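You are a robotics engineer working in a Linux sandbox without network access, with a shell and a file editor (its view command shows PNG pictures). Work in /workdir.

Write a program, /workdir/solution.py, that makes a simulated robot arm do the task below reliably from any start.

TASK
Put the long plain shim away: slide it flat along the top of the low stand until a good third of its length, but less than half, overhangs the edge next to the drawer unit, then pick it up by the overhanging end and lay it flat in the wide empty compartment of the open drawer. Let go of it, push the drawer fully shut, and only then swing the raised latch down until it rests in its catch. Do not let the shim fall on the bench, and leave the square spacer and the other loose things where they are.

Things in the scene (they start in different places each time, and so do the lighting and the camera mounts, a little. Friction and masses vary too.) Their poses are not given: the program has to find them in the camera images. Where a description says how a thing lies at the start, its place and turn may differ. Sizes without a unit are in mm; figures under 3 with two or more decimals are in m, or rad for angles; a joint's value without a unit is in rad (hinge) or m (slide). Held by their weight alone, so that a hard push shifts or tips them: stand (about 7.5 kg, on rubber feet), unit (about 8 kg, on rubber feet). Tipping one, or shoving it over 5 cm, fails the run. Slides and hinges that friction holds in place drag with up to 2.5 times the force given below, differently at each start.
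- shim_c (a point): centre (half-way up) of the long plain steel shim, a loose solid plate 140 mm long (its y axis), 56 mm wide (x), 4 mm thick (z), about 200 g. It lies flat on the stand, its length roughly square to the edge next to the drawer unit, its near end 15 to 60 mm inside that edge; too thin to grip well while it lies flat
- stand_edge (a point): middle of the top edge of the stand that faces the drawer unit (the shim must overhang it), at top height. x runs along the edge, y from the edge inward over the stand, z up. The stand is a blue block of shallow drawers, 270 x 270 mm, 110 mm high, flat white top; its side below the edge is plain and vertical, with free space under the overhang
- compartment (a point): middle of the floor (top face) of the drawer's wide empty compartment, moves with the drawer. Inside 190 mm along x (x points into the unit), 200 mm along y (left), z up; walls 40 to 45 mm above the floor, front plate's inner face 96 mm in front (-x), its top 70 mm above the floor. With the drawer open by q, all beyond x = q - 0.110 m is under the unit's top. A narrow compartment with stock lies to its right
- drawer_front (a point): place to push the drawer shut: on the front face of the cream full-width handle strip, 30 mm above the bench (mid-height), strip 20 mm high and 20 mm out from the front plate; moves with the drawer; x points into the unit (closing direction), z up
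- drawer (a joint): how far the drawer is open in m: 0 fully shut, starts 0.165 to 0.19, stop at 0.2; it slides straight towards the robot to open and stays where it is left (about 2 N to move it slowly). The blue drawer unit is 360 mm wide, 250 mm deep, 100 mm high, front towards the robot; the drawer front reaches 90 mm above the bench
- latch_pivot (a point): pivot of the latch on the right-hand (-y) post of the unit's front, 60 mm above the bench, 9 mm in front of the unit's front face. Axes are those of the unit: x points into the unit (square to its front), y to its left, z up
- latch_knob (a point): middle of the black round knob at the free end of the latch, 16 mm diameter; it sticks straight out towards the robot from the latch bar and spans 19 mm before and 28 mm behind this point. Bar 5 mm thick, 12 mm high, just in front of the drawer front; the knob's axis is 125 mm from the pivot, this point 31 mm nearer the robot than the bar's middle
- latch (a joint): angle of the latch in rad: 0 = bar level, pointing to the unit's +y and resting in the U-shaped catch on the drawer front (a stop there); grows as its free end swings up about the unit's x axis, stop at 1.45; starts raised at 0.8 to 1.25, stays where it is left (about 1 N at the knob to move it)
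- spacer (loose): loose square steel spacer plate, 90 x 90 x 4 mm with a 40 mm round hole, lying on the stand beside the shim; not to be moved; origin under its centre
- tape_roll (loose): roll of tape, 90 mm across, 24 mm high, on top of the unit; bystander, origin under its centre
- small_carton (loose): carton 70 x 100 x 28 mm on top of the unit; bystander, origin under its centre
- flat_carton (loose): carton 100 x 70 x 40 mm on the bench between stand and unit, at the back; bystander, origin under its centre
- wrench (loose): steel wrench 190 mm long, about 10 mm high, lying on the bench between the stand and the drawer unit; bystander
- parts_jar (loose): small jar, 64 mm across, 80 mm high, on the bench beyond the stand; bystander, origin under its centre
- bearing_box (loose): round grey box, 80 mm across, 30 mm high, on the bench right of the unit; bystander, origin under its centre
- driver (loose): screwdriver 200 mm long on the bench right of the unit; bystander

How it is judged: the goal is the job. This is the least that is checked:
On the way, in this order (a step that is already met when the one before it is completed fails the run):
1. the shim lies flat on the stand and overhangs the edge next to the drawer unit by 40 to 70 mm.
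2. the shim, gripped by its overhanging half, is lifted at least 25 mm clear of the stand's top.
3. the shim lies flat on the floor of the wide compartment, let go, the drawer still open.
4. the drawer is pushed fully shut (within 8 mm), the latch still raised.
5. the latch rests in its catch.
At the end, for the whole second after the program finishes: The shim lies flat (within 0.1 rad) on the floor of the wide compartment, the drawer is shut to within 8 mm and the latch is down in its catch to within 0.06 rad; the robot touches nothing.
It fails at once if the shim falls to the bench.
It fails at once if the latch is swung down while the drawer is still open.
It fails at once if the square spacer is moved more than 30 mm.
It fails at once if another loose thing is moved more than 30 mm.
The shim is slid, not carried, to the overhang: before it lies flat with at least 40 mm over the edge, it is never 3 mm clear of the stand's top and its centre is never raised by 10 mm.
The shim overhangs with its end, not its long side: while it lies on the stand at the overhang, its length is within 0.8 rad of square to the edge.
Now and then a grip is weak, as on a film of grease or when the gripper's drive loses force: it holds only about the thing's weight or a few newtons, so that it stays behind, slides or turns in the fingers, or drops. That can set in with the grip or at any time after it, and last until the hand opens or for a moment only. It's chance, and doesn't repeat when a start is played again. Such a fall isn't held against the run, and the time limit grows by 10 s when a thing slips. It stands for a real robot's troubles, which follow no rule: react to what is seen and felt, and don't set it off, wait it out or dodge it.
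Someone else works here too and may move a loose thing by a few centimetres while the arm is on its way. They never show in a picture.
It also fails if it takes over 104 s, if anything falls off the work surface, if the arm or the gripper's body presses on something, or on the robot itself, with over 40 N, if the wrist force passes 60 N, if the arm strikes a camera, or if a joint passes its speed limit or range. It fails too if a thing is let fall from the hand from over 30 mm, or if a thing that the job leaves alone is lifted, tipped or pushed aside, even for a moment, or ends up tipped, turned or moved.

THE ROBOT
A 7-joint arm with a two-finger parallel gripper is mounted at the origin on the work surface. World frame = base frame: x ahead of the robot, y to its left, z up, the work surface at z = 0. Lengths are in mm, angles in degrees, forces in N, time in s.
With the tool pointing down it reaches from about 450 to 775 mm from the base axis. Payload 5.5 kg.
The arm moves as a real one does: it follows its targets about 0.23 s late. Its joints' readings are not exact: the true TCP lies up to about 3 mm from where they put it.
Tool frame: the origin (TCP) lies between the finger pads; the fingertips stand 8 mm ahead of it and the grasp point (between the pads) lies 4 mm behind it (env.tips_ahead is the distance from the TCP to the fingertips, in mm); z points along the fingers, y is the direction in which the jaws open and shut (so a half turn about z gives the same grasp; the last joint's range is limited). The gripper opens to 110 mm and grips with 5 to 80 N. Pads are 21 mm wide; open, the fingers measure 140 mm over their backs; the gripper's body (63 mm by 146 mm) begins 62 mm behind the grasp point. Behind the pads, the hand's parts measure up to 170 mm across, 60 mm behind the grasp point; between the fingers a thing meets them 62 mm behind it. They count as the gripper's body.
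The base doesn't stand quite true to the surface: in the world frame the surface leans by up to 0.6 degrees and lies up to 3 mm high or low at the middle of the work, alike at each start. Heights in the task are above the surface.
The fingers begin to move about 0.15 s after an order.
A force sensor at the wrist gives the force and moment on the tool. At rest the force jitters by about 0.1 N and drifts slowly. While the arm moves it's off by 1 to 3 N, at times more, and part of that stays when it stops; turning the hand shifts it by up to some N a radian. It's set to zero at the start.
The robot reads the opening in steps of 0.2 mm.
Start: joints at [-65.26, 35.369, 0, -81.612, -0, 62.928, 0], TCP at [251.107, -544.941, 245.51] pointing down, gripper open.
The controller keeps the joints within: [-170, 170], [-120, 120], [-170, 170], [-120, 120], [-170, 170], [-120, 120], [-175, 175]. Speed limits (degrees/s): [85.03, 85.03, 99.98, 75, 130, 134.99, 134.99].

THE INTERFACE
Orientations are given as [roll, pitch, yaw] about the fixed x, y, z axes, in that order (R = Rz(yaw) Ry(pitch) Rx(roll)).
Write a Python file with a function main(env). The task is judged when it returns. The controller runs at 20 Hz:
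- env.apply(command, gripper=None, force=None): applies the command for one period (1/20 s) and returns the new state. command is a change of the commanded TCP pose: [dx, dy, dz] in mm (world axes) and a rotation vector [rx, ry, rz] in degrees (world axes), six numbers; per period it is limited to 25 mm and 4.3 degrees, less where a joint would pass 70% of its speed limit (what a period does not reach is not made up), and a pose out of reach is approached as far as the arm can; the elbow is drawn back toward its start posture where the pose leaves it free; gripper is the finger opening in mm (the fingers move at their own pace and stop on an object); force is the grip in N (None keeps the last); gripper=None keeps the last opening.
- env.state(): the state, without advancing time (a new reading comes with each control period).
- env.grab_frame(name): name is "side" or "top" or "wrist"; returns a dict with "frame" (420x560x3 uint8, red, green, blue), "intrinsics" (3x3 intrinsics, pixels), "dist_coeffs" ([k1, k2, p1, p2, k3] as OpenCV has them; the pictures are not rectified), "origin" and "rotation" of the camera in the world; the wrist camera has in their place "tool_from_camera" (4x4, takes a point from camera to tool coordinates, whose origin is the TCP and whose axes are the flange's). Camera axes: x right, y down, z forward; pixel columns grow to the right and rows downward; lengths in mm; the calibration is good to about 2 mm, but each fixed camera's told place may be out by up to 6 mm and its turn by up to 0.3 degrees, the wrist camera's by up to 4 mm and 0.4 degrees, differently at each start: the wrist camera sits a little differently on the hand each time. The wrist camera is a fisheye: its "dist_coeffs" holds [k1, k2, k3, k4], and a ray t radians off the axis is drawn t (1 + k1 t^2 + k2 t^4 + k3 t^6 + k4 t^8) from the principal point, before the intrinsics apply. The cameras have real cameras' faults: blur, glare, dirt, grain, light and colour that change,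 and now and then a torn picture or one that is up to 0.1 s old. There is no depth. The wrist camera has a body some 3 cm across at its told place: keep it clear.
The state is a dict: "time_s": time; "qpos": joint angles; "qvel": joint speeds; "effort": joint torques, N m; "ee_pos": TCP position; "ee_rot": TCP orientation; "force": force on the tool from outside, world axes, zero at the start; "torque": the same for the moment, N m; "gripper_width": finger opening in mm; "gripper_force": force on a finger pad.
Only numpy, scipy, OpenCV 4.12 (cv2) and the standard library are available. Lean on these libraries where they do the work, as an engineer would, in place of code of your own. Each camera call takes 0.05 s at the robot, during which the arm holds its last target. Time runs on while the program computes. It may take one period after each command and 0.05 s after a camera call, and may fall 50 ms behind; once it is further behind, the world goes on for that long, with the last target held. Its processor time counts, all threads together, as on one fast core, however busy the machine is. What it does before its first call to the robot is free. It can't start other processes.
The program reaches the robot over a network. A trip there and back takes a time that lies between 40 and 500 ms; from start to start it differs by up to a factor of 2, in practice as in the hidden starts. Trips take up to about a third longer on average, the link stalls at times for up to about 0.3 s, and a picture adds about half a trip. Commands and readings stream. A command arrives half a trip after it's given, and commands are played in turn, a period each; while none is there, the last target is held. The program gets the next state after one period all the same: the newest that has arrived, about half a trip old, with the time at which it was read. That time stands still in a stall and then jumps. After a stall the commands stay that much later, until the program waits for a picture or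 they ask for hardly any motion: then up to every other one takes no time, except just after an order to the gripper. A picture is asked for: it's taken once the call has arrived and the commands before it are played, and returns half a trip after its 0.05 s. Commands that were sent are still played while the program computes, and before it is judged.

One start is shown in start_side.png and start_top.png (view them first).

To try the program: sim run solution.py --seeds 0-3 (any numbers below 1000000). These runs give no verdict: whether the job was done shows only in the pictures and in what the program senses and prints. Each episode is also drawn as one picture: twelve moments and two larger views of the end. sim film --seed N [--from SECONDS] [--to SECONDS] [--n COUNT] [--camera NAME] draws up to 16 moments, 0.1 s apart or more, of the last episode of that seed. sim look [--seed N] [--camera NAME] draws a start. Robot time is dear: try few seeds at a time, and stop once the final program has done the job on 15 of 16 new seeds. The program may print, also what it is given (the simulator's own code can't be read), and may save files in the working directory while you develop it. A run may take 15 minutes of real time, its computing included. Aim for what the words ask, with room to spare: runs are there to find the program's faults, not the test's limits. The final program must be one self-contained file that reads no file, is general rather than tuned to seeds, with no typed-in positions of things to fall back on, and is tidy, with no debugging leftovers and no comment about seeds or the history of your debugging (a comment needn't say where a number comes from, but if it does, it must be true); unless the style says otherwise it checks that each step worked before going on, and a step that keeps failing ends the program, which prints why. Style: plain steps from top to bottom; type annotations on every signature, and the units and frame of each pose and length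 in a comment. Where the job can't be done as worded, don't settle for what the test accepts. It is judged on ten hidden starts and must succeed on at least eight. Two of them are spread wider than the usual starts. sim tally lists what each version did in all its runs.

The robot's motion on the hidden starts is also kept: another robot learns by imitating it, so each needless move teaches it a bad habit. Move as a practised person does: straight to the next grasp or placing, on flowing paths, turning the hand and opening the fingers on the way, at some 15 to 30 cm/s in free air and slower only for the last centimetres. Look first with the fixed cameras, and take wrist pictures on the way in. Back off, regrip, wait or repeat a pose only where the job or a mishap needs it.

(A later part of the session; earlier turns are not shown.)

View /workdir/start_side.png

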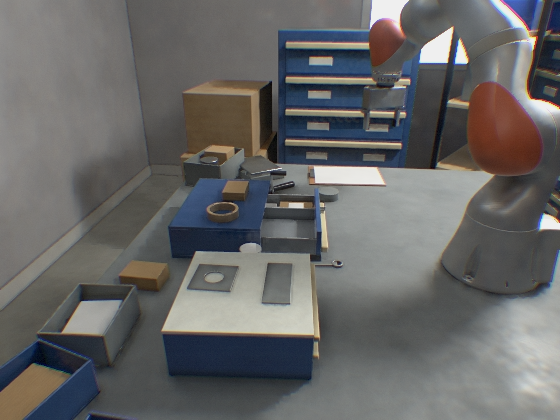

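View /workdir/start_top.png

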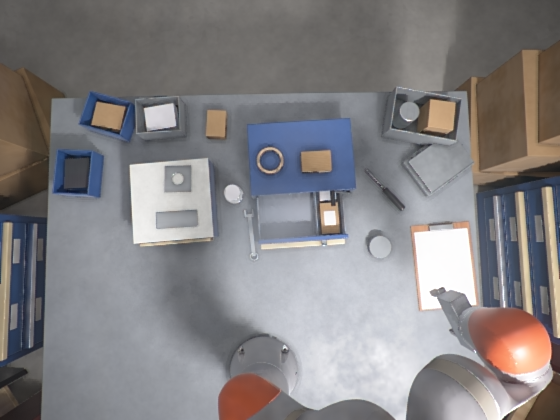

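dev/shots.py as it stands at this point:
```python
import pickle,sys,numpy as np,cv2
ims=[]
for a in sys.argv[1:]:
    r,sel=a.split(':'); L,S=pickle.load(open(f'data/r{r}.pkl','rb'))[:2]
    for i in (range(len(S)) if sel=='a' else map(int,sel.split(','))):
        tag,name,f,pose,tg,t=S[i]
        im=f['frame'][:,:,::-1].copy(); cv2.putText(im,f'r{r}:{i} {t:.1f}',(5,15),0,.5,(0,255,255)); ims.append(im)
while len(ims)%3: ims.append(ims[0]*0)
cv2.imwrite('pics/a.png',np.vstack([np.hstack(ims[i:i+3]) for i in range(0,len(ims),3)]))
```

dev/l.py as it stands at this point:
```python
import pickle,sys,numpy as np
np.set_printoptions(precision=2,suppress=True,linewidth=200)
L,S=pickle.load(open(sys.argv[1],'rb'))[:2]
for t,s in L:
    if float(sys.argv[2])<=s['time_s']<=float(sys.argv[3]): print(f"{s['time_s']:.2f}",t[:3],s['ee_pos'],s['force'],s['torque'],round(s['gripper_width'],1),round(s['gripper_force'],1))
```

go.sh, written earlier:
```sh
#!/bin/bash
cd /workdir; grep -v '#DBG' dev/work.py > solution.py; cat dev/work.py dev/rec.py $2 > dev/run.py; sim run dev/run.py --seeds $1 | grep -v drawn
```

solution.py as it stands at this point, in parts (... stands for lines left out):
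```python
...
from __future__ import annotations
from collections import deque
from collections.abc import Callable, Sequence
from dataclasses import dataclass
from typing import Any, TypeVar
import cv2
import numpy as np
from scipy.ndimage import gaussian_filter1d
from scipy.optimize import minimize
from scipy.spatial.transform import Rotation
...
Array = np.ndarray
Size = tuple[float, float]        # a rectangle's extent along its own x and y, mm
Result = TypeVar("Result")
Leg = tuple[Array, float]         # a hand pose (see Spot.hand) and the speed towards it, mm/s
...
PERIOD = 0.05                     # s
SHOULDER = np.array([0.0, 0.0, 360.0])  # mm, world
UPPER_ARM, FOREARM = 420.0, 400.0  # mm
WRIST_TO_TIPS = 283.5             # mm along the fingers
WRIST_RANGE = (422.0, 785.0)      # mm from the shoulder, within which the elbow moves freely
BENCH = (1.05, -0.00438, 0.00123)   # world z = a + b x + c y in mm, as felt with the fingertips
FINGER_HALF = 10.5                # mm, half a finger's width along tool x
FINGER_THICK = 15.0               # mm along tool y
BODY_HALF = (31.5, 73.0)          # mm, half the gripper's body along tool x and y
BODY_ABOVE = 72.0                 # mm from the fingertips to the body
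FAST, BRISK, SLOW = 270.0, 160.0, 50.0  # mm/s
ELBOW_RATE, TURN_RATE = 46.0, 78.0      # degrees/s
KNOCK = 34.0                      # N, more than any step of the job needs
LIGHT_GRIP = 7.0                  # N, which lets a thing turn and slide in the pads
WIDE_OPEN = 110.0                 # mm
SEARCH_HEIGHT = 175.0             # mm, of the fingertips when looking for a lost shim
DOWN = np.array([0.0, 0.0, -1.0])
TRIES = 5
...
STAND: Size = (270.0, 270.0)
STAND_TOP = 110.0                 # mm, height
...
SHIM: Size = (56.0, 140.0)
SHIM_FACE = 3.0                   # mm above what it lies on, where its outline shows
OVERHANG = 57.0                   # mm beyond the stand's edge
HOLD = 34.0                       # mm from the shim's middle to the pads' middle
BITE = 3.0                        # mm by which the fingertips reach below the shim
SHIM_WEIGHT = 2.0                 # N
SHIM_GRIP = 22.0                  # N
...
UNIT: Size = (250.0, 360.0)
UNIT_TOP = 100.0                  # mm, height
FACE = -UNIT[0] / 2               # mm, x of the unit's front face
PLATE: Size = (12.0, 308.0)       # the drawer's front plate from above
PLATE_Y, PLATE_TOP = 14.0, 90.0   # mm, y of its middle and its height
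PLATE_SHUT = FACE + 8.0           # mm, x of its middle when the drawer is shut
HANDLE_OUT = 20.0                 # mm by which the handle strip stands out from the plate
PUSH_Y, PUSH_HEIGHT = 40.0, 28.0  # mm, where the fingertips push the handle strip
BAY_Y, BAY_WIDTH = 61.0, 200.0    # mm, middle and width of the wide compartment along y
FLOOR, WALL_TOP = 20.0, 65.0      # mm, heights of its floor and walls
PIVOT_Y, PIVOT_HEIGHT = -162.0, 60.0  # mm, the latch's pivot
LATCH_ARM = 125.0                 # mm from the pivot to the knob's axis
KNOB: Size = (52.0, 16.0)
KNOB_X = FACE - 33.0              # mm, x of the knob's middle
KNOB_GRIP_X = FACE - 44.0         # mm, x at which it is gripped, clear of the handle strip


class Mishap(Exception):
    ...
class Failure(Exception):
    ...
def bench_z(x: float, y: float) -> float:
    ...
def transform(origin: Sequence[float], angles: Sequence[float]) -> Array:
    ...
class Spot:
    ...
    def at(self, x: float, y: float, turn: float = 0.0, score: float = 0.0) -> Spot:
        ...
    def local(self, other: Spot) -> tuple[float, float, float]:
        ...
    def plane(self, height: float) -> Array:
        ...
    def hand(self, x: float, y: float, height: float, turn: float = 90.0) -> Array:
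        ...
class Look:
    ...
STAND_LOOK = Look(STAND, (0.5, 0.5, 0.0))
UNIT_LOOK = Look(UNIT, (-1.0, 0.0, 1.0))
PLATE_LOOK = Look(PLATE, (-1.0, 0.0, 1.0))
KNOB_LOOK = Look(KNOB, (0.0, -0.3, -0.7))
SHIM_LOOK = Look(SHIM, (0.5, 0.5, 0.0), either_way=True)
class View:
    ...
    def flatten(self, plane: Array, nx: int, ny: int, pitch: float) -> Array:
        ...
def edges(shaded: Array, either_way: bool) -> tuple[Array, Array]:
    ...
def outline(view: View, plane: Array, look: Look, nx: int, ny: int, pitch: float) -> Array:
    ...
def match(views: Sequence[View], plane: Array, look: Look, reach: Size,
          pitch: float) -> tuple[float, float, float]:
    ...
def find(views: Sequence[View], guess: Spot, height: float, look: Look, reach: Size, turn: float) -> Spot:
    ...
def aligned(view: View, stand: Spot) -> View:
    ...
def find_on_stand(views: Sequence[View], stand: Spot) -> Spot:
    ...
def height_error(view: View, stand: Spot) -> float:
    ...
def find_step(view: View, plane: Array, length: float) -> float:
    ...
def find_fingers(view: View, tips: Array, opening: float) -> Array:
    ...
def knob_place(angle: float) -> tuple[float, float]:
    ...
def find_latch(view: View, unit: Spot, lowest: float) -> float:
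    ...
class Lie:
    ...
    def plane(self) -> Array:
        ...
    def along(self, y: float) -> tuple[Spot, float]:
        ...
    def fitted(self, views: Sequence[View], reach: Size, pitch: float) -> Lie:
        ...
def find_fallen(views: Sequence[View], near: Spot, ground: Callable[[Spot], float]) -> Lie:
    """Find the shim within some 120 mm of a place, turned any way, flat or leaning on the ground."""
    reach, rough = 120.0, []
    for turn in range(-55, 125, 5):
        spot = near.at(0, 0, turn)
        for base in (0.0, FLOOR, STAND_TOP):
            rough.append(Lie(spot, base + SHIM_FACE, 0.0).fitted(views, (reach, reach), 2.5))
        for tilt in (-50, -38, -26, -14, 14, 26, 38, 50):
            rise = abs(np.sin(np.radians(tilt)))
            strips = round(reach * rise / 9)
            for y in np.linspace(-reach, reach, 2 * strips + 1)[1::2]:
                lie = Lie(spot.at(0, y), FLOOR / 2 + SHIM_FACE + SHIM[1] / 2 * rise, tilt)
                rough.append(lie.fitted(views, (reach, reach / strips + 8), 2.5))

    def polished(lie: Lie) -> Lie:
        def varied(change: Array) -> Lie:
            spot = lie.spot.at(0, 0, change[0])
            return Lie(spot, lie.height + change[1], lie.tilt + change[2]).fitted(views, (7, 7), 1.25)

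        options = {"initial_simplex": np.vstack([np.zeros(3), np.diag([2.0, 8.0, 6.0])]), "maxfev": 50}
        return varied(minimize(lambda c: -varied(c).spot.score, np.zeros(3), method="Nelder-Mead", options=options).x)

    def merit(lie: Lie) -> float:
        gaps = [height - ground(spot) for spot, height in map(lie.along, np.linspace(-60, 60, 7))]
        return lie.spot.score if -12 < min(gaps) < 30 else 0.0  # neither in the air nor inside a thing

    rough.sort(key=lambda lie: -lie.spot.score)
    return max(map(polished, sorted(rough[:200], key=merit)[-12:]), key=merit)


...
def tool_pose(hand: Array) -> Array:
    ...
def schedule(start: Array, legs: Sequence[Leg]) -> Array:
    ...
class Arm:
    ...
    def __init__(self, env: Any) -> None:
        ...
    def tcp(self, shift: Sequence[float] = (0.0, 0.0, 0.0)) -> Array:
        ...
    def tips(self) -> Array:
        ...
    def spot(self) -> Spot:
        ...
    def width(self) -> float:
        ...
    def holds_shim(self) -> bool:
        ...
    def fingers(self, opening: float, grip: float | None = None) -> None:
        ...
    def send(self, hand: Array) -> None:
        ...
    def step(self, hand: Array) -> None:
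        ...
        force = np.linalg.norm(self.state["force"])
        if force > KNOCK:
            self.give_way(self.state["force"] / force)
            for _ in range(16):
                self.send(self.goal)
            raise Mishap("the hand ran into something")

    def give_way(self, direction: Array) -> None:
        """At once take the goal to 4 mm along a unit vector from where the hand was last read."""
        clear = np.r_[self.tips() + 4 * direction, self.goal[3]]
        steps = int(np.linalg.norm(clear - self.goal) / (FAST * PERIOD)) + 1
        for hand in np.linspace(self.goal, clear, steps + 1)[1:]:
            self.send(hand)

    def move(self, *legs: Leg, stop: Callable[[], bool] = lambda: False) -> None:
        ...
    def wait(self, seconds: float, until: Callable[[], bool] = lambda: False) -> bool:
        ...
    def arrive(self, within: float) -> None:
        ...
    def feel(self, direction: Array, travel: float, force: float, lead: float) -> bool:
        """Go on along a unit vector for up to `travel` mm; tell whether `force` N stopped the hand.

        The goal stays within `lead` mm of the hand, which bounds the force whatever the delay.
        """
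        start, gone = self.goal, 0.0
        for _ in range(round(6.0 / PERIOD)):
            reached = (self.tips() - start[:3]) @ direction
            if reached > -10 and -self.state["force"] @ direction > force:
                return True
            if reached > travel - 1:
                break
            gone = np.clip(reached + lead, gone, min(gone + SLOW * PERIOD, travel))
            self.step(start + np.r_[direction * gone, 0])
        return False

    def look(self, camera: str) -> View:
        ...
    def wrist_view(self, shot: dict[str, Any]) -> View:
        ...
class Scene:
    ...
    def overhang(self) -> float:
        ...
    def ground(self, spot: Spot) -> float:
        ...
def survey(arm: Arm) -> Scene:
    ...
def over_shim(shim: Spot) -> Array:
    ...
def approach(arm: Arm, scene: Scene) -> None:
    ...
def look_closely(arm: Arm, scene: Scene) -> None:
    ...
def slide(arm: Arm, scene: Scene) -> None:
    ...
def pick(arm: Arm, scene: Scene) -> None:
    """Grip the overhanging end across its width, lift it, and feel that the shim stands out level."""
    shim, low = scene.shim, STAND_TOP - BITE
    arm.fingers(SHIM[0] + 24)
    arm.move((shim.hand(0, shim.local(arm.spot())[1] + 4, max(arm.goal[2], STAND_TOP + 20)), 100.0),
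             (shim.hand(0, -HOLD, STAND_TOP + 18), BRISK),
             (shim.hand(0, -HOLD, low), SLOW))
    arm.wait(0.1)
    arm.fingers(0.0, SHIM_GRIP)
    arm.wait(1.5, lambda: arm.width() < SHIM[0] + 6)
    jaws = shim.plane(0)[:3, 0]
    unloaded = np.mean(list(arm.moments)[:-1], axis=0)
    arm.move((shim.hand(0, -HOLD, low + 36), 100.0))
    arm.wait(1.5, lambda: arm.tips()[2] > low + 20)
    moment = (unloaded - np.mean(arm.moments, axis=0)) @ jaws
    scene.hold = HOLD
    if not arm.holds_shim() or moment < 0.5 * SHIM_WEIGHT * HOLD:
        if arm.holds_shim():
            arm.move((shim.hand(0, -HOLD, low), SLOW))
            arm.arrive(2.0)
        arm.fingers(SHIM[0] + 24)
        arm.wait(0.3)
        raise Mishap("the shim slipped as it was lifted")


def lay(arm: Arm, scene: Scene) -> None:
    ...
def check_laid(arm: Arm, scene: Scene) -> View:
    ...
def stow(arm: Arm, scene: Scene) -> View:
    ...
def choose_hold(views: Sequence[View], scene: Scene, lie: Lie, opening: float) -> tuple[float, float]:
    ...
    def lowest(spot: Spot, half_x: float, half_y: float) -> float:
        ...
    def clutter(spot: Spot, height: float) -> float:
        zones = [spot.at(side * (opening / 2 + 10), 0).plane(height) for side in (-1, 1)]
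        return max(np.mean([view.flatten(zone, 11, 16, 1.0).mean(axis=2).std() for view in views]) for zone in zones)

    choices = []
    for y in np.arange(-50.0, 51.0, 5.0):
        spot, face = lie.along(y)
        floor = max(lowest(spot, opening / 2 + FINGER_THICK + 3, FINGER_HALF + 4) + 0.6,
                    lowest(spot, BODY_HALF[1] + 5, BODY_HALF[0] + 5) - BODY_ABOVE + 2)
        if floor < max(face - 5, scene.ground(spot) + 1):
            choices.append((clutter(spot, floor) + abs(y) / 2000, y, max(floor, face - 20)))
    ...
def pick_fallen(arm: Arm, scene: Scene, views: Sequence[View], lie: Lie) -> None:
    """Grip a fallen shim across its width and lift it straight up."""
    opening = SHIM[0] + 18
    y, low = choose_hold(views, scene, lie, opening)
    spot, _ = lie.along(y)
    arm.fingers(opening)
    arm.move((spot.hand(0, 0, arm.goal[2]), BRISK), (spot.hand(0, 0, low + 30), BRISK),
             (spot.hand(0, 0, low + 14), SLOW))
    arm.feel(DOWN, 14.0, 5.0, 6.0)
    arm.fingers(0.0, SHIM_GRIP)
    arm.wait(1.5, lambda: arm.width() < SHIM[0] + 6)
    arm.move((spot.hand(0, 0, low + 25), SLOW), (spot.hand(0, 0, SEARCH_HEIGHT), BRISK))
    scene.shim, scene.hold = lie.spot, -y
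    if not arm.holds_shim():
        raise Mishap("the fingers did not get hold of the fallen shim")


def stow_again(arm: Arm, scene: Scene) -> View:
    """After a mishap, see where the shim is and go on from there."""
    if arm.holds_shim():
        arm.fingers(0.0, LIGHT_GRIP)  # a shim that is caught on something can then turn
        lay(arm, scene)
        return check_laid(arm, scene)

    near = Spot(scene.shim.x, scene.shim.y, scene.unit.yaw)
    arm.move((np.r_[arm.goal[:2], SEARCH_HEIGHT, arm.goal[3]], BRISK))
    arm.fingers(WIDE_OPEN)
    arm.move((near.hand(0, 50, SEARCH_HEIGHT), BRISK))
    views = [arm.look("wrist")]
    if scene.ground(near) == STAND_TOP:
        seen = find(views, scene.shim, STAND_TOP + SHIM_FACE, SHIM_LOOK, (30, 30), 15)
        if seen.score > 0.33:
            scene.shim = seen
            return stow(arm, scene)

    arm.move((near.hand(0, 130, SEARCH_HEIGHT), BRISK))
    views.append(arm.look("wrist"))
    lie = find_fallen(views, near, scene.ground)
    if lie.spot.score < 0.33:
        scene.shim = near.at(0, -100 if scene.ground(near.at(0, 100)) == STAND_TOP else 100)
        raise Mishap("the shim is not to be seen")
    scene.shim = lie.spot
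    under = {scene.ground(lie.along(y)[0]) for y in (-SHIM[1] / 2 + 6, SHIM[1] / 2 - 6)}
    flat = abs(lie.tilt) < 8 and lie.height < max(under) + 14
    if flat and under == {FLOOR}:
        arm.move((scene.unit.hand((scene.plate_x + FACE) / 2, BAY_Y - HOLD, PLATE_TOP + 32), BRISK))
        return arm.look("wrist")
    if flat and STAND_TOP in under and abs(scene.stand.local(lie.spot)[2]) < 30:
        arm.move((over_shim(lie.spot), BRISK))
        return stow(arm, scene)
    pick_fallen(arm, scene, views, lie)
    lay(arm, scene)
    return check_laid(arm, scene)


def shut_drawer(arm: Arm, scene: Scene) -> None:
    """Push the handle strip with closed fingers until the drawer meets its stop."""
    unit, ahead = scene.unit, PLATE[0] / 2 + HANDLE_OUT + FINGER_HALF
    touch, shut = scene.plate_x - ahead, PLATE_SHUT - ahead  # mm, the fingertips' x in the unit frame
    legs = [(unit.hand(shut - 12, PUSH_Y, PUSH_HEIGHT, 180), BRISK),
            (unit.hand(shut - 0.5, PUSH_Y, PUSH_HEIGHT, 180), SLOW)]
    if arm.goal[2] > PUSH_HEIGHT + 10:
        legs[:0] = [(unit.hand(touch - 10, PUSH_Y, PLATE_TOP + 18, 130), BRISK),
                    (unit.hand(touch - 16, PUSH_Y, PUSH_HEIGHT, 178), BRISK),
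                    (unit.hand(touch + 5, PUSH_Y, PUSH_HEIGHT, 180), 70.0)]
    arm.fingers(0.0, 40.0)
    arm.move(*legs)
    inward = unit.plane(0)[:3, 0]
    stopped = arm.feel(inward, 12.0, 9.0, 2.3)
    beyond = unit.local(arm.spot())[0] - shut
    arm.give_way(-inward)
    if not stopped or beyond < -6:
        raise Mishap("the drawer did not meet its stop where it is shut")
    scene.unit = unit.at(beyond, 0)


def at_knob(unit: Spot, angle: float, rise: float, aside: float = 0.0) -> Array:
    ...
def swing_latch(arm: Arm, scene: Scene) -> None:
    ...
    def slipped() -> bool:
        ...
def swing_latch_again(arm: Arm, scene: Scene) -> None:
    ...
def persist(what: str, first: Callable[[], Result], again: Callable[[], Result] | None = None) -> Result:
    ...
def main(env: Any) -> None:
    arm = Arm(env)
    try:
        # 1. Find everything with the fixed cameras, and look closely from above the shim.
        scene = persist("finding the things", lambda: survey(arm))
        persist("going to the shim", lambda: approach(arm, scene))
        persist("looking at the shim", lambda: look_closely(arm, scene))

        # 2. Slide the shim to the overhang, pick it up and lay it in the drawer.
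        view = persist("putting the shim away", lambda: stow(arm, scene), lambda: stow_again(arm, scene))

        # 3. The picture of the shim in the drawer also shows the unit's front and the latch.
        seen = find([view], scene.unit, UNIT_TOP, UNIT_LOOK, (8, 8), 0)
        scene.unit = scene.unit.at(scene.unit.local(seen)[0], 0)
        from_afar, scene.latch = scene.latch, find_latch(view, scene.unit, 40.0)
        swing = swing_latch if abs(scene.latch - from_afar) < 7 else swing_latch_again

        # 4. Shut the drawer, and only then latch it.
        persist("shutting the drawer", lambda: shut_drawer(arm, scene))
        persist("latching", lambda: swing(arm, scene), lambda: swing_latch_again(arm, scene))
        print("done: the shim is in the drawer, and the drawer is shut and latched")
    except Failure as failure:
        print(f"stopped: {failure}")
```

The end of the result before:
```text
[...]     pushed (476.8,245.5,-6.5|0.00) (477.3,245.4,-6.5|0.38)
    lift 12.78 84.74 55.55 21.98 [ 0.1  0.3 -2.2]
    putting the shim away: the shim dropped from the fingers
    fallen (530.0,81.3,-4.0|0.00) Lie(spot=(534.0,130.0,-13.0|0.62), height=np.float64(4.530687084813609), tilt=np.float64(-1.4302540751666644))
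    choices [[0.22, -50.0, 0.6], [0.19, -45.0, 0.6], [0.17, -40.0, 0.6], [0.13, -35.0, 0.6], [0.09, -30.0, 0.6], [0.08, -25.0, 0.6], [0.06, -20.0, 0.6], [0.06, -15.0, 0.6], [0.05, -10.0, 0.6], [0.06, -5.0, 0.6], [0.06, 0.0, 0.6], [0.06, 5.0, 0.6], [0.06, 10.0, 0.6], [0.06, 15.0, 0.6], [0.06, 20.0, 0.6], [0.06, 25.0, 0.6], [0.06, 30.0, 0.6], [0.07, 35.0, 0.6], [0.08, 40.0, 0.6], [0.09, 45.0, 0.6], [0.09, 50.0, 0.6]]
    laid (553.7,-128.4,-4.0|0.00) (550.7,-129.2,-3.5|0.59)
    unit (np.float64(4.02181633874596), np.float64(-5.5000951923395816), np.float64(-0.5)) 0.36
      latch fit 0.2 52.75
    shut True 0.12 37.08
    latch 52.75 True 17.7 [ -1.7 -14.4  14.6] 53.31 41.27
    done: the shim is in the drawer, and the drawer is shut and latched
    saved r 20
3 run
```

```bash
cd /workdir; python dev/shots.py 17:2,3,4,5; python dev/l.py data/r17.pkl 10.9 13 | awk 'NR%2==0'; python dev/l.py data/r17.pkl 24.5 27 | awk 'NR%2==0'; sim film --seed 13 --from 11 --to 14 --n 12 --camera side
```

View /workdir/pics/a.png

```text
11.03 [439.73  87.28 114.23] [439.95  89.27 124.93] [ 0.18  0.55 -0.02] [-0.02  0.01  0.01] 80.0 0.0
11.13 [439.73  87.28 114.23] [439.82  88.18 120.77] [ 0.28  0.07 -0.28] [-0.01  0.01  0.01] 80.0 0.0
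11.23 [439.73  87.28 114.23] [439.76  87.65 117.65] [ 0.62  0.44 -0.3 ] [-0.   -0.    0.01] 80.0 0.0
11.32 [439.73  87.28 114.23] [439.72  87.44 115.94] [ 0.39  0.5  -0.  ] [0.   0.01 0.  ] 80.0 0.0
11.44 [439.73  87.28 114.23] [439.71  87.32 114.9 ] [0.44 0.49 0.12] [0.   0.   0.01] 80.0 0.0
11.48 [439.73  87.28 114.23] [439.69  87.3  114.71] [ 0.18  0.44 -0.04] [ 0. -0.  0.] 80.0 0.0
11.62 [439.73  87.28 114.41] [439.7   87.3  114.37] [-0.01  0.14  1.62] [-0.05  0.03  0.01] 55.6 22.0
11.72 [439.73  87.28 117.1 ] [439.73  87.28 114.32] [-0.18 -0.44  2.69] [-0.14  0.07  0.01] 55.6 22.0
11.81 [439.73  87.28 124.41] [439.74  87.27 114.29] [-0.3  -0.49  3.05] [-0.14  0.09  0.02] 55.6 22.0
11.91 [439.73  87.28 134.23] [439.7   87.24 114.27] [-0.26 -0.51  3.2 ] [-0.13  0.1   0.01] 55.6 22.0
12.04 [439.73  87.28 143.4 ] [439.69  87.28 114.46] [ 0.4  -0.12 -1.61] [-0.03 -0.02  0.01] 55.6 22.0
12.12 [439.73  87.28 148.86] [439.64  87.27 115.37] [ 0.54  0.5  -2.76] [-0.06  0.    0.01] 55.6 22.0
12.23 [439.73  87.28 150.19] [439.61  87.29 119.72] [ 0.13  0.68 -2.34] [-0.01  0.01  0.  ] 56.0 5.0
12.32 [439.73  87.28 150.23] [439.65  87.29 125.17] [-0.02  0.73 -2.07] [-0.    0.02  0.01] 56.0 5.0
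12.43 [439.73  87.28 150.23] [439.78  87.31 133.74] [0.17 0.72 0.18] [0.   0.01 0.01] 57.8 0.0
12.53 [439.73  87.28 150.14] [439.86  87.28 140.91] [0.72 0.17 0.91] [0.01 0.01 0.01] 58.0 0.0
12.64 [439.73  87.28 148.8 ] [439.82  87.33 146.18] [0.51 0.28 0.28] [0.01 0.   0.01] 41.0 0.0
12.72 [439.73  87.28 145.14] [439.76  87.28 148.12] [0.2  0.63 0.31] [0.01 0.   0.01] 11.4 0.0
12.84 [439.73  87.28 140.23] [439.74  87.28 149.42] [0.4  0.44 0.21] [0.   0.   0.01] 0.9 0.0
12.94 [439.73  87.28 135.23] [439.71  87.29 149.75] [0.25 0.32 0.26] [0.   0.01 0.01] 0.4 0.0
24.57 [586.97 125.78 128.59] [586.88 125.86 134.  ] [ 0.51 -0.53 -0.22] [ 0.01  0.   -0.01] 73.9 0.0
24.68 [586.97 125.78 127.07] [586.88 125.81 132.38] [ 0.45 -0.28 -0.24] [ 0.    0.01 -0.  ] 73.9 0.0
24.78 [586.97 125.78 125.88] [586.91 125.78 131.69] [ 0.25 -0.36 -0.18] [ 0.    0.01 -0.01] 73.9 0.0
24.89 [586.97 125.78 125.5 ] [586.92 125.81 131.4 ] [ 0.27 -0.4  -0.05] [ 0.01  0.01 -0.01] 73.9 0.0
24.95 [586.97 125.78 125.37] [586.92 125.79 131.24] [ 0.31 -0.17  0.05] [ 0.01  0.01 -0.01] 73.9 0.0
25.07 [586.97 125.78 124.4 ] [586.98 125.78 130.13] [ 0.31 -0.17 -0.03] [ 0.01  0.   -0.01] 73.9 0.0
25.15 [586.97 125.78 123.43] [586.94 125.79 128.91] [ 0.23 -0.4   0.15] [ 0.01  0.01 -0.01] 73.9 0.0
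25.27 [586.97 125.78 121.76] [586.92 125.81 127.26] [ 0.38 -0.21 -0.12] [ 0.    0.   -0.02] 73.9 0.0
25.38 [586.97 125.78 120.74] [586.88 125.78 126.32] [ 0.27 -0.36 -0.09] [ 0.01  0.   -0.01] 73.9 0.0
25.48 [586.97 125.78 119.93] [586.91 125.77 125.75] [ 0.57 -0.47  0.28] [ 0.01  0.   -0.01] 73.9 0.0
25.58 [586.97 125.78 119.53] [586.95 125.79 125.09] [ 0.2  -0.58 -0.05] [ 0.01  0.01 -0.01] 73.9 0.0
25.68 [586.97 125.78 118.61] [586.92 125.78 124.19] [ 0.52 -0.65  0.15] [ 0.01  0.   -0.01] 73.9 0.0
25.78 [586.97 125.78 117.63] [586.95 125.76 122.99] [ 0.43 -0.38  0.31] [ 0.    0.   -0.02] 73.9 0.0
25.84 [586.97 125.78 117.23] [586.93 125.78 122.28] [ 0.41 -0.37  0.16] [ 0.   -0.01 -0.01] 73.9 0.0
25.99 [586.97 125.78 117.23] [586.97 125.82 120.88] [-1.82 -1.29 12.33] [0.34 0.48 0.09] 73.9 6.2
26.08 [586.97 125.78 117.23] [587.22 125.91 120.68] [-4.69 -2.29 26.17] [0.79 0.98 0.25] 73.9 13.1
26.17 [586.97 125.78 117.23] [587.51 126.01 120.48] [-5.9  -2.62 39.78] [1.27 1.28 0.34] 73.9 19.9
picture: /workdir/pics/part_0_13.png
```

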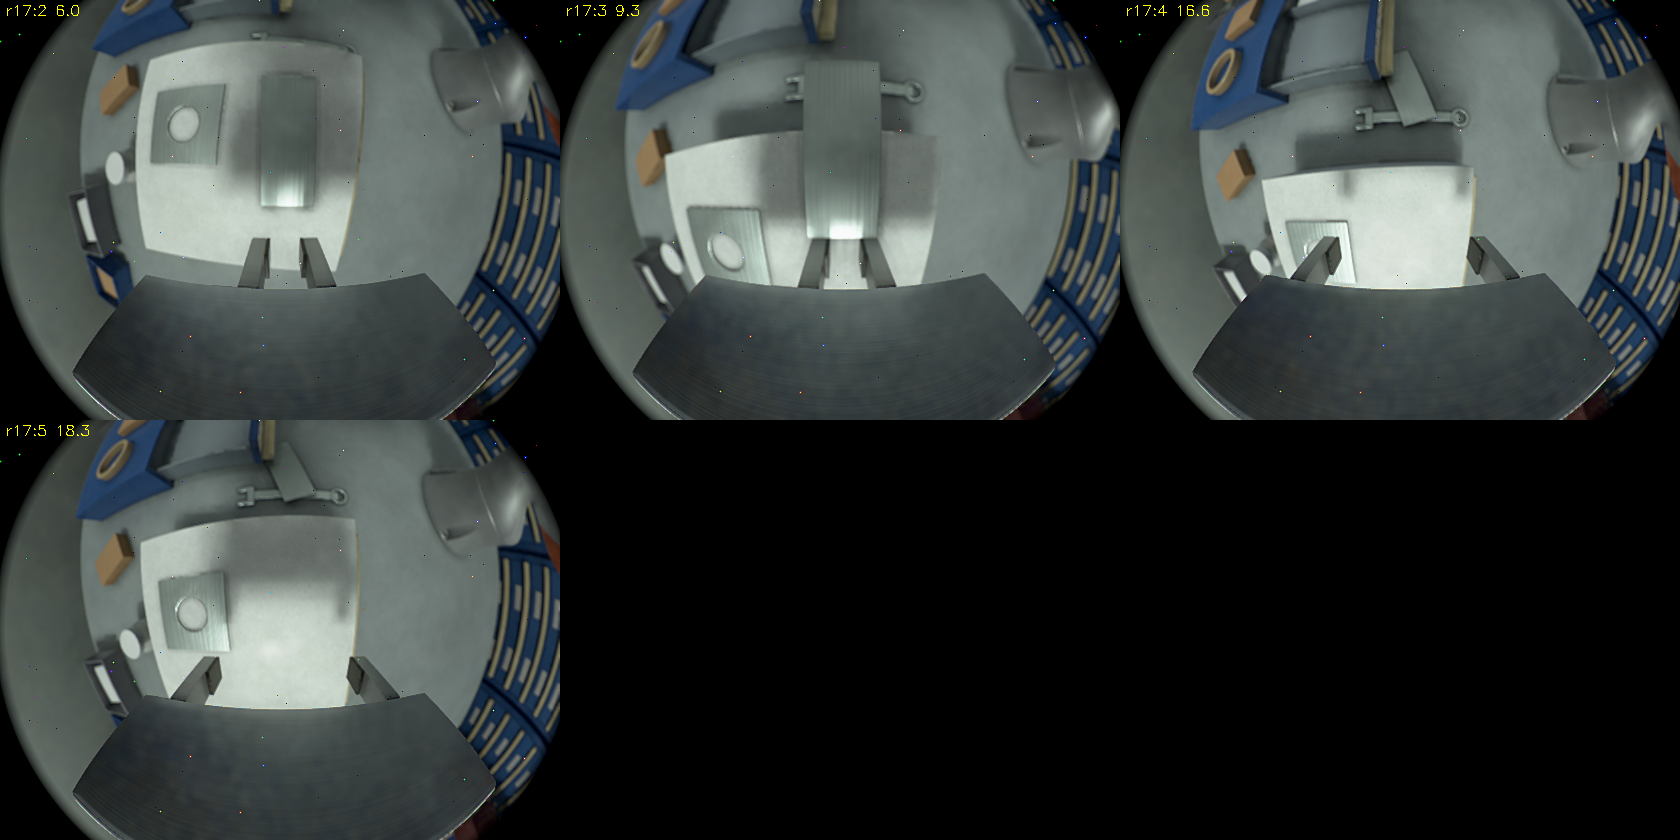

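```bash
cd /workdir; python - <<'E'
s=open('dev/work.py').read()
def rep(a,b):
    global s
    assert s.count(a)==1,(a,s.count(a)); s=s.replace(a,b)
rep('''        if arm.holds_shim():
            arm.move((shim.hand(0, -HOLD, low), SLOW))
            arm.arrive(2.0)
''','''        if arm.holds_shim():  # set it back, but stay above its face in case it drops out on the way
            arm.move((shim.hand(0, -HOLD, STAND_TOP + 6), SLOW))
            arm.arrive(3.0)
''')
rep("for base in (0.0, FLOOR, STAND_TOP):","for base in (0.0, FLOOR):")
rep("max(floor, face - 20)","max(floor, face - 14)")
rep('''(spot.hand(0, 0, low + 14), SLOW))
    arm.feel(DOWN, 14.0, 5.0, 6.0)
''','''(spot.hand(0, 0, low + 11), SLOW))
    if arm.feel(DOWN, 11.0, 4.0, 1.4):
        arm.give_way(-DOWN, 0.5)
''')
rep('''def give_way(self, direction: Array) -> None:
        """At once take the goal to 4 mm along''','''def give_way(self, direction: Array, way: float = 4.0) -> None:
        """At once take the goal to `way` mm along''')
rep("self.tips() + 4 * direction","self.tips() + way * direction")
rep("range(round(6.0 / PERIOD))","range(round(8.0 / PERIOD))")
rep("if reached > travel - 1:","if reached > travel - 0.4:")
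a=s.index('def stow_again('); b=s.index('def shut_drawer(')
s=s[:a]+'''def seek(arm: Arm, scene: Scene, near: Spot) -> tuple[list[View], Lie]:
    """Look for a fallen shim from two sides, at a place and then either side of it along its y."""
    found = []
    for place in (near, near.at(0, 130), near.at(0, -130)):
        views = []
        for y in (120, 40):
            arm.move((place.hand(0, y, SEARCH_HEIGHT), BRISK))
            views.append(arm.look("wrist"))
        found.append((views, find_fallen(views, place, scene.ground)))
        print("fallen", place, found[-1][1])  #DBG
        if found[-1][1].spot.score > 0.46:
            break
    views, lie = max(found, key=lambda pair: pair[1].spot.score)
    if lie.spot.score < 0.34:
        raise Failure("the shim is lost")
    return views, lie


def stow_again(arm: Arm, scene: Scene) -> View:
    """After a mishap, see where the shim is and go on from there."""
    if arm.holds_shim():
        arm.fingers(0.0, LIGHT_GRIP)  # a shim that is caught on something can then turn
        lay(arm, scene)
        return check_laid(arm, scene)

    near = Spot(scene.shim.x, scene.shim.y, scene.unit.yaw)
    legs = [(np.r_[arm.goal[:2], max(arm.goal[2], STAND_TOP + 25), arm.goal[3]], BRISK)]
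    if scene.ground(near) == STAND_TOP:
        arm.move(*legs, (over_shim(scene.shim), BRISK))
        seen = find([arm.look("wrist")], scene.shim.at(0, 20), STAND_TOP + SHIM_FACE, SHIM_LOOK, (35, 45), 24)
        print("again", scene.shim, seen)  #DBG
        if seen.score > 0.33:
            scene.shim = seen
            return stow(arm, scene)
        near = near.at(0, -SHIM[1] / 2 - 30)  # it has gone over the edge
    else:
        arm.move(*legs)

    arm.fingers(WIDE_OPEN)
    views, lie = seek(arm, scene, near)
    under = {scene.ground(lie.along(y)[0]) for y in (6 - SHIM[1] / 2, SHIM[1] / 2 - 6)}
    if under == {FLOOR} and abs(lie.tilt) < 8 and lie.height < FLOOR + 14:
        arm.move((scene.unit.hand((scene.plate_x + FACE) / 2, BAY_Y - HOLD, PLATE_TOP + 32), BRISK))
        return arm.look("wrist")
    pick_fallen(arm, scene, views, lie)
    lay(arm, scene)
    return check_laid(arm, scene)


'''+s[b:]
rep('''    spot, _ = lie.along(y)
    arm.fingers(opening)
''','''    spot, _ = lie.along(y)
    scene.shim, scene.hold = lie.spot, -y
    arm.fingers(opening)
''')
rep('''BRISK))
    scene.shim, scene.hold = lie.spot, -y
    if not''','''BRISK))
    if not''')
rep("scene.unit = scene.unit.at(scene.unit.local(seen)[0], 0)","scene.unit = Spot(seen.x, seen.y, scene.unit.yaw)")
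rep("-162.0, 60.0","-158.5, 60.0")
open('dev/work.py','w').write(s)
E
cat > dev/h3.py <<'E'
# the first grip is too weak from the start (fingers barely touch) until the hand opens
_W={}
def _hook(s,g,f):
    if g==0.0 and f==SHIM_GRIP and not _W.get('over'): _W['on']=1; return 55.97,5.0
    if _W.get('on'): _W['over']=1
    return g,f
E
dev/go.sh 13 dev/h1.py; dev/go.sh 14 dev/h3.py
cat > dev/prof.py <<'E'
import pickle,sys,numpy as np,cv2
L,S=pickle.load(open(f'data/r{sys.argv[1]}.pkl','rb'))
t=np.array([s['time_s'] for _,s in L]); p=np.array([s['ee_pos'] for _,s in L]); F=np.array([np.linalg.norm(s['force']) for _,s in L]); w=np.array([s['gripper_width'] for _,s in L])
T=np.arange(0,t[-1],.1); P=np.column_stack([np.interp(T,t,p[:,j]) for j in range(3)]); v=np.linalg.norm(np.gradient(P,.1,axis=0),axis=1)
im=np.full((420,1650,3),255,np.uint8); k=1600/t[-1]
for y,c,tt in ((v,(0,0,0),T),(P[:,2],(255,0,0),T),(F*8,(0,0,255),t),(w,(0,160,0),t)): cv2.polylines(im,[np.c_[20+tt*k,390-y*1.2].astype(np.int32)],False,c)
for s in range(int(t[-1])+1): cv2.putText(im,str(s),(int(15+s*k),410),0,.4,(0,0,0))
for s in S: cv2.line(im,(int(20+s[5]*k),0),(int(20+s[5]*k),30),(0,0,0),2)
cv2.imwrite('pics/a.png',im)
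E
python dev/prof.py 12
```

View /workdir/pics/a.png

```text
seed 13: ran (36.49 s, 0.44 s of it while the program computed)
  peaks (forces smoothed over 0.04 s; joint_speed as a share of its limit): {'wrist_N': 25.08, 'joint_speed': 0.41}
  printed:
    survey (507.4,241.8,-3.0|0.66) (753.4,-231.9,-6.0|0.52) 0.46 0.0 (448.1,224.8,1.0|0.46)
      latch fit 0.16 69.25
    HOOK {'n': 0, 'at': 6}
    close (502.0,239.3,-4.0|0.59) [-0.1  1.2  1.9] (442.4,223.4,0.0|0.00) (442.4,227.4,1.0|0.48) (442.3,226.8,1.0|0.48)
    pushed (439.6,121.4,-4.0|0.00) (442.1,120.7,-4.0|0.45)
    lift 12.44 -3.8 57.79 0.0 [0.3 0.7 0. ]
    putting the shim away: the shim slipped as it was lifted
    again (442.1,121.2,-4.0|0.00) (438.6,114.4,-3.5|0.54)
    lift 19.23 66.23 55.78 21.83 [ 0.9 -0.2 -1.2]
    laid (535.1,-150.6,-6.0|0.00) (536.4,-152.3,-9.0|0.48)
    unit (np.float64(-5.617728504603292e-14), np.float64(-2.7499999999999947), np.float64(0.0)) 0.35
      latch fit 0.29 64.75
    shut True 0.26 28.88
    latch 64.75 True 17.47 [-4.4 14.2 11.7] 40.25 33.88
    done: the shim is in the drawer, and the drawer is shut and latched
    saved r 21
1 run
seed 14: ran (47.4 s, 3.96 s of it while the program computed)
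  peaks (forces smoothed over 0.04 s; joint_speed as a share of its limit): {'wrist_N': 24.19, 'joint_speed': 0.43}
  printed:
    survey (648.6,276.8,5.0|0.69) (751.6,-202.1,2.5|0.49) 0.6 7.0 (585.1,244.5,-1.0|0.49)
      latch fit 0.25 64.0
    close (652.9,273.2,4.5|0.64) [-1.2  1.   1.7] (589.1,241.5,-1.5|0.00) (587.2,242.0,-1.0|0.46) (587.1,242.0,-1.0|0.46)
    pushed (590.1,145.9,4.5|0.00) (593.1,146.1,4.5|0.46)
    lift 11.96 -7.88 56.0 3.11 [ 0.3  0.4 -1.5]
    putting the shim away: the shim slipped as it was lifted
    again (593.1,146.1,4.5|0.00) (553.2,200.7,5.0|0.30)
    fallen (597.4,46.2,2.5|0.00) Lie(spot=(601.2,55.6,4.4|0.58), height=np.float64(8.68705484083199), tilt=np.float64(7.934088491990131))
    choices [[0.18, -50.0, 0.6], [0.17, -45.0, 0.6], [0.15, -40.0, 0.6], [0.11, -35.0, 0.6], [0.13, -30.0, 0.6], [0.14, -25.0, 0.6], [0.14, -20.0, 0.6], [0.14, -15.0, 0.6], [0.16, -10.0, 0.6], [0.16, -5.0, 0.6], [0.15, 0.0, 0.6], [0.13, 5.0, 0.6], [0.13, 10.0, 0.6], [0.13, 15.0, 0.6], [0.12, 20.0, 0.6], [0.1, 25.0, 0.6], [0.08, 30.0, 0.6], [0.05, 35.0, 0.6], [0.05, 40.0, 0.6]]
    laid (536.5,-154.3,2.5|0.00) (537.9,-152.7,1.5|0.63)
    unit (np.float64(-1.2279941108989003), np.float64(-2.7283748730079145), np.float64(-1.0)) 0.16
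      latch fit 0.11 81.25
    shut True -0.42 38.46
      latch fit 0.37 63.0
    latch 63.0 True 15.9 [-3.2 -9.4 13.3] 47.67 44.91
    done: the shim is in the drawer, and the drawer is shut and latched
    saved r 22
1 run
```

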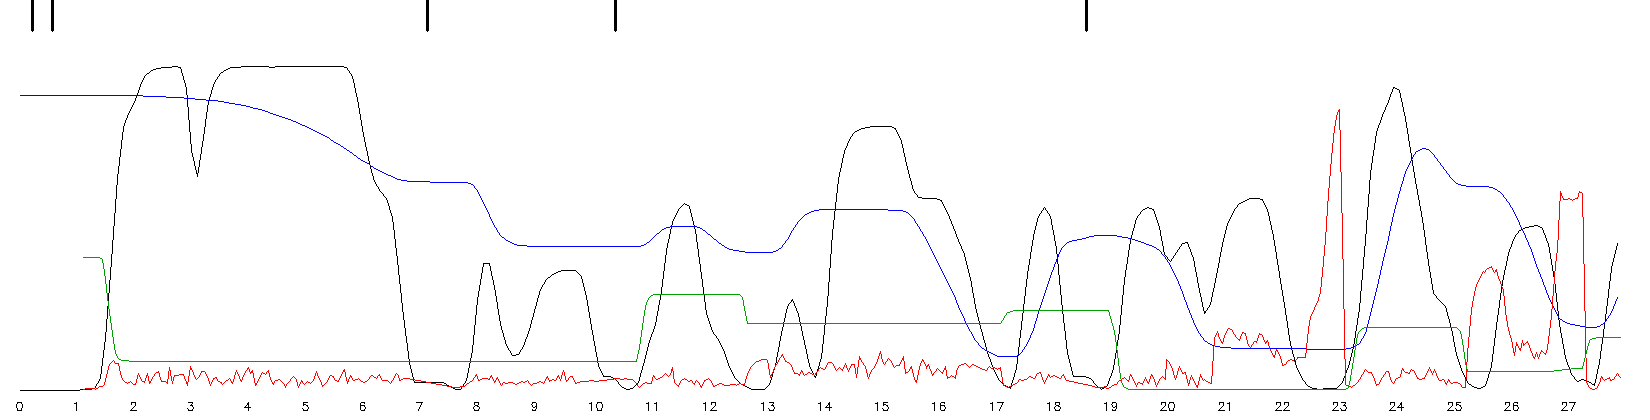

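```bash
cd /workdir; python dev/l.py data/r22.pkl 10.9 14 | awk 'NR%2==0'; sim film --seed 14 --from 11.3 --to 13.6 --n 12 --camera wrist
```

```text
10.96 [595.75 112.23 113.58] [595.75 112.34 114.67] [ 0.19  0.18 -0.01] [-0.    0.01 -0.01] 80.0 0.0
11.05 [595.75 112.23 113.58] [595.75 112.31 114.1 ] [0.13 0.39 0.17] [ 0.01  0.01 -0.  ] 77.1 0.0
11.15 [595.75 112.23 113.58] [595.75 112.29 113.79] [ 2.18 -0.03 -0.28] [-0.05 -0.27 -0.01] 59.1 0.2
11.23 [595.75 112.23 114.57] [595.81 112.19 113.71] [0.39 0.08 0.2 ] [-0.03 -0.09 -0.02] 56.4 0.2
11.36 [595.75 112.23 119.57] [595.85 112.23 113.68] [0.11 0.01 1.33] [-0.03 -0.06 -0.02] 56.0 4.7
11.40 [595.75 112.23 128.58] [595.85 112.25 113.67] [0.16 0.07 1.29] [-0.03 -0.06 -0.02] 56.0 4.8
11.56 [595.75 112.23 138.43] [595.74 112.2  114.09] [ 0.05  0.21 -1.96] [ 0.01 -0.02 -0.02] 56.0 4.9
11.66 [595.75 112.23 146.09] [595.68 112.18 116.14] [ 0.06  0.58 -2.14] [ 0.01  0.01 -0.01] 56.0 4.8
11.76 [595.75 112.23 149.23] [595.66 112.24 120.73] [ 0.08  0.05 -2.27] [ 0.01  0.01 -0.01] 56.0 4.5
11.86 [595.75 112.23 149.58] [595.75 112.23 127.85] [ 0.19  0.75 -2.42] [ 0.01  0.01 -0.01] 56.0 3.8
11.96 [595.75 112.23 149.58] [595.82 112.25 135.72] [ 0.32  0.37 -1.46] [ 0.01  0.01 -0.  ] 56.0 3.1
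12.04 [595.75 112.23 149.08] [595.85 112.23 141.23] [-0.31  0.28 -0.86] [ 0.01  0.01 -0.01] 56.0 2.7
12.16 [595.75 112.23 146.58] [595.85 112.25 146.03] [-0.24  0.45 -1.3 ] [ 0.01  0.01 -0.  ] 56.0 2.3
12.23 [595.75 112.23 142.08] [595.81 112.26 147.57] [ 0.11  0.67 -1.56] [ 0.02  0.01 -0.01] 56.0 2.2
12.36 [595.75 112.23 137.08] [595.79 112.25 148.41] [-0.02  0.27 -1.32] [ 0.    0.01 -0.  ] 56.0 2.2
12.46 [595.75 112.23 132.08] [595.79 112.2  147.3 ] [ 0.1   0.02 -1.2 ] [-0.03  0.01  0.  ] 56.0 2.2
12.55 [595.75 112.23 127.25] [595.77 112.22 144.82] [ 0.45 -0.21 -1.81] [-0.02  0.01 -0.01] 56.0 2.1
12.66 [595.75 112.23 123.82] [595.77 112.24 141.16] [ 0.02 -0.17 -0.89] [-0.02  0.    0.  ] 56.0 1.7
12.76 [595.75 112.23 122.65] [595.79 112.23 137.01] [ 0.78  0.46 -1.22] [-0.02  0.01 -0.  ] 56.0 1.3
12.84 [595.75 112.23 122.58] [595.75 112.27 133.23] [ 0.28  0.22 -0.74] [-0.02  0.01 -0.01] 56.0 0.5
12.95 [595.75 112.23 122.58] [595.78 112.22 128.72] [-0.31  0.22  0.2 ] [ 0.01 -0.   -0.  ] 56.0 0.0
13.05 [595.75 112.23 122.58] [595.77 112.28 125.73] [-0.36  0.22 -0.68] [ 0.01  0.01 -0.01] 56.0 0.0
13.16 [595.75 112.23 122.58] [595.75 112.24 123.95] [ 0.09  0.45 -0.1 ] [ 0.    0.01 -0.  ] 56.0 0.0
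13.26 [595.75 112.23 122.58] [595.79 112.22 123.22] [-0.03  0.27 -0.  ] [ 0.01  0.   -0.  ] 56.0 0.0
13.36 [595.75 112.23 122.58] [595.76 112.24 122.84] [-0.09  0.2   0.03] [ 0.01 -0.   -0.01] 56.0 0.0
13.42 [595.75 112.23 122.87] [595.78 112.27 122.76] [-0.31  0.3  -0.09] [ 0.    0.   -0.01] 56.0 0.0
13.56 [595.74 112.41 127.02] [595.78 112.24 122.64] [-0.22  0.17  0.01] [ 0.   -0.   -0.01] 75.7 0.0
13.66 [595.49 115.59 136.2 ] [595.77 112.26 122.59] [-0.17  0.26 -0.05] [ 0.    0.01 -0.01] 79.5 0.0
13.75 [594.7  125.61 143.94] [595.77 112.21 122.75] [-0.21  0.03 -0.25] [ 0.   -0.   -0.01] 80.0 0.0
13.84 [593.54 140.39 148.19] [595.72 112.34 124.13] [ 0.11 -0.42 -0.97] [-0.01  0.   -0.  ] 80.0 0.0
13.93 [592.31 155.92 151.84] [595.67 113.11 127.96] [ 0.15 -0.44 -0.64] [-0.04 -0.01  0.  ] 80.0 0.0
picture: /workdir/pics/part_1_14.png
```

View /workdir/pics/part_1_14.png

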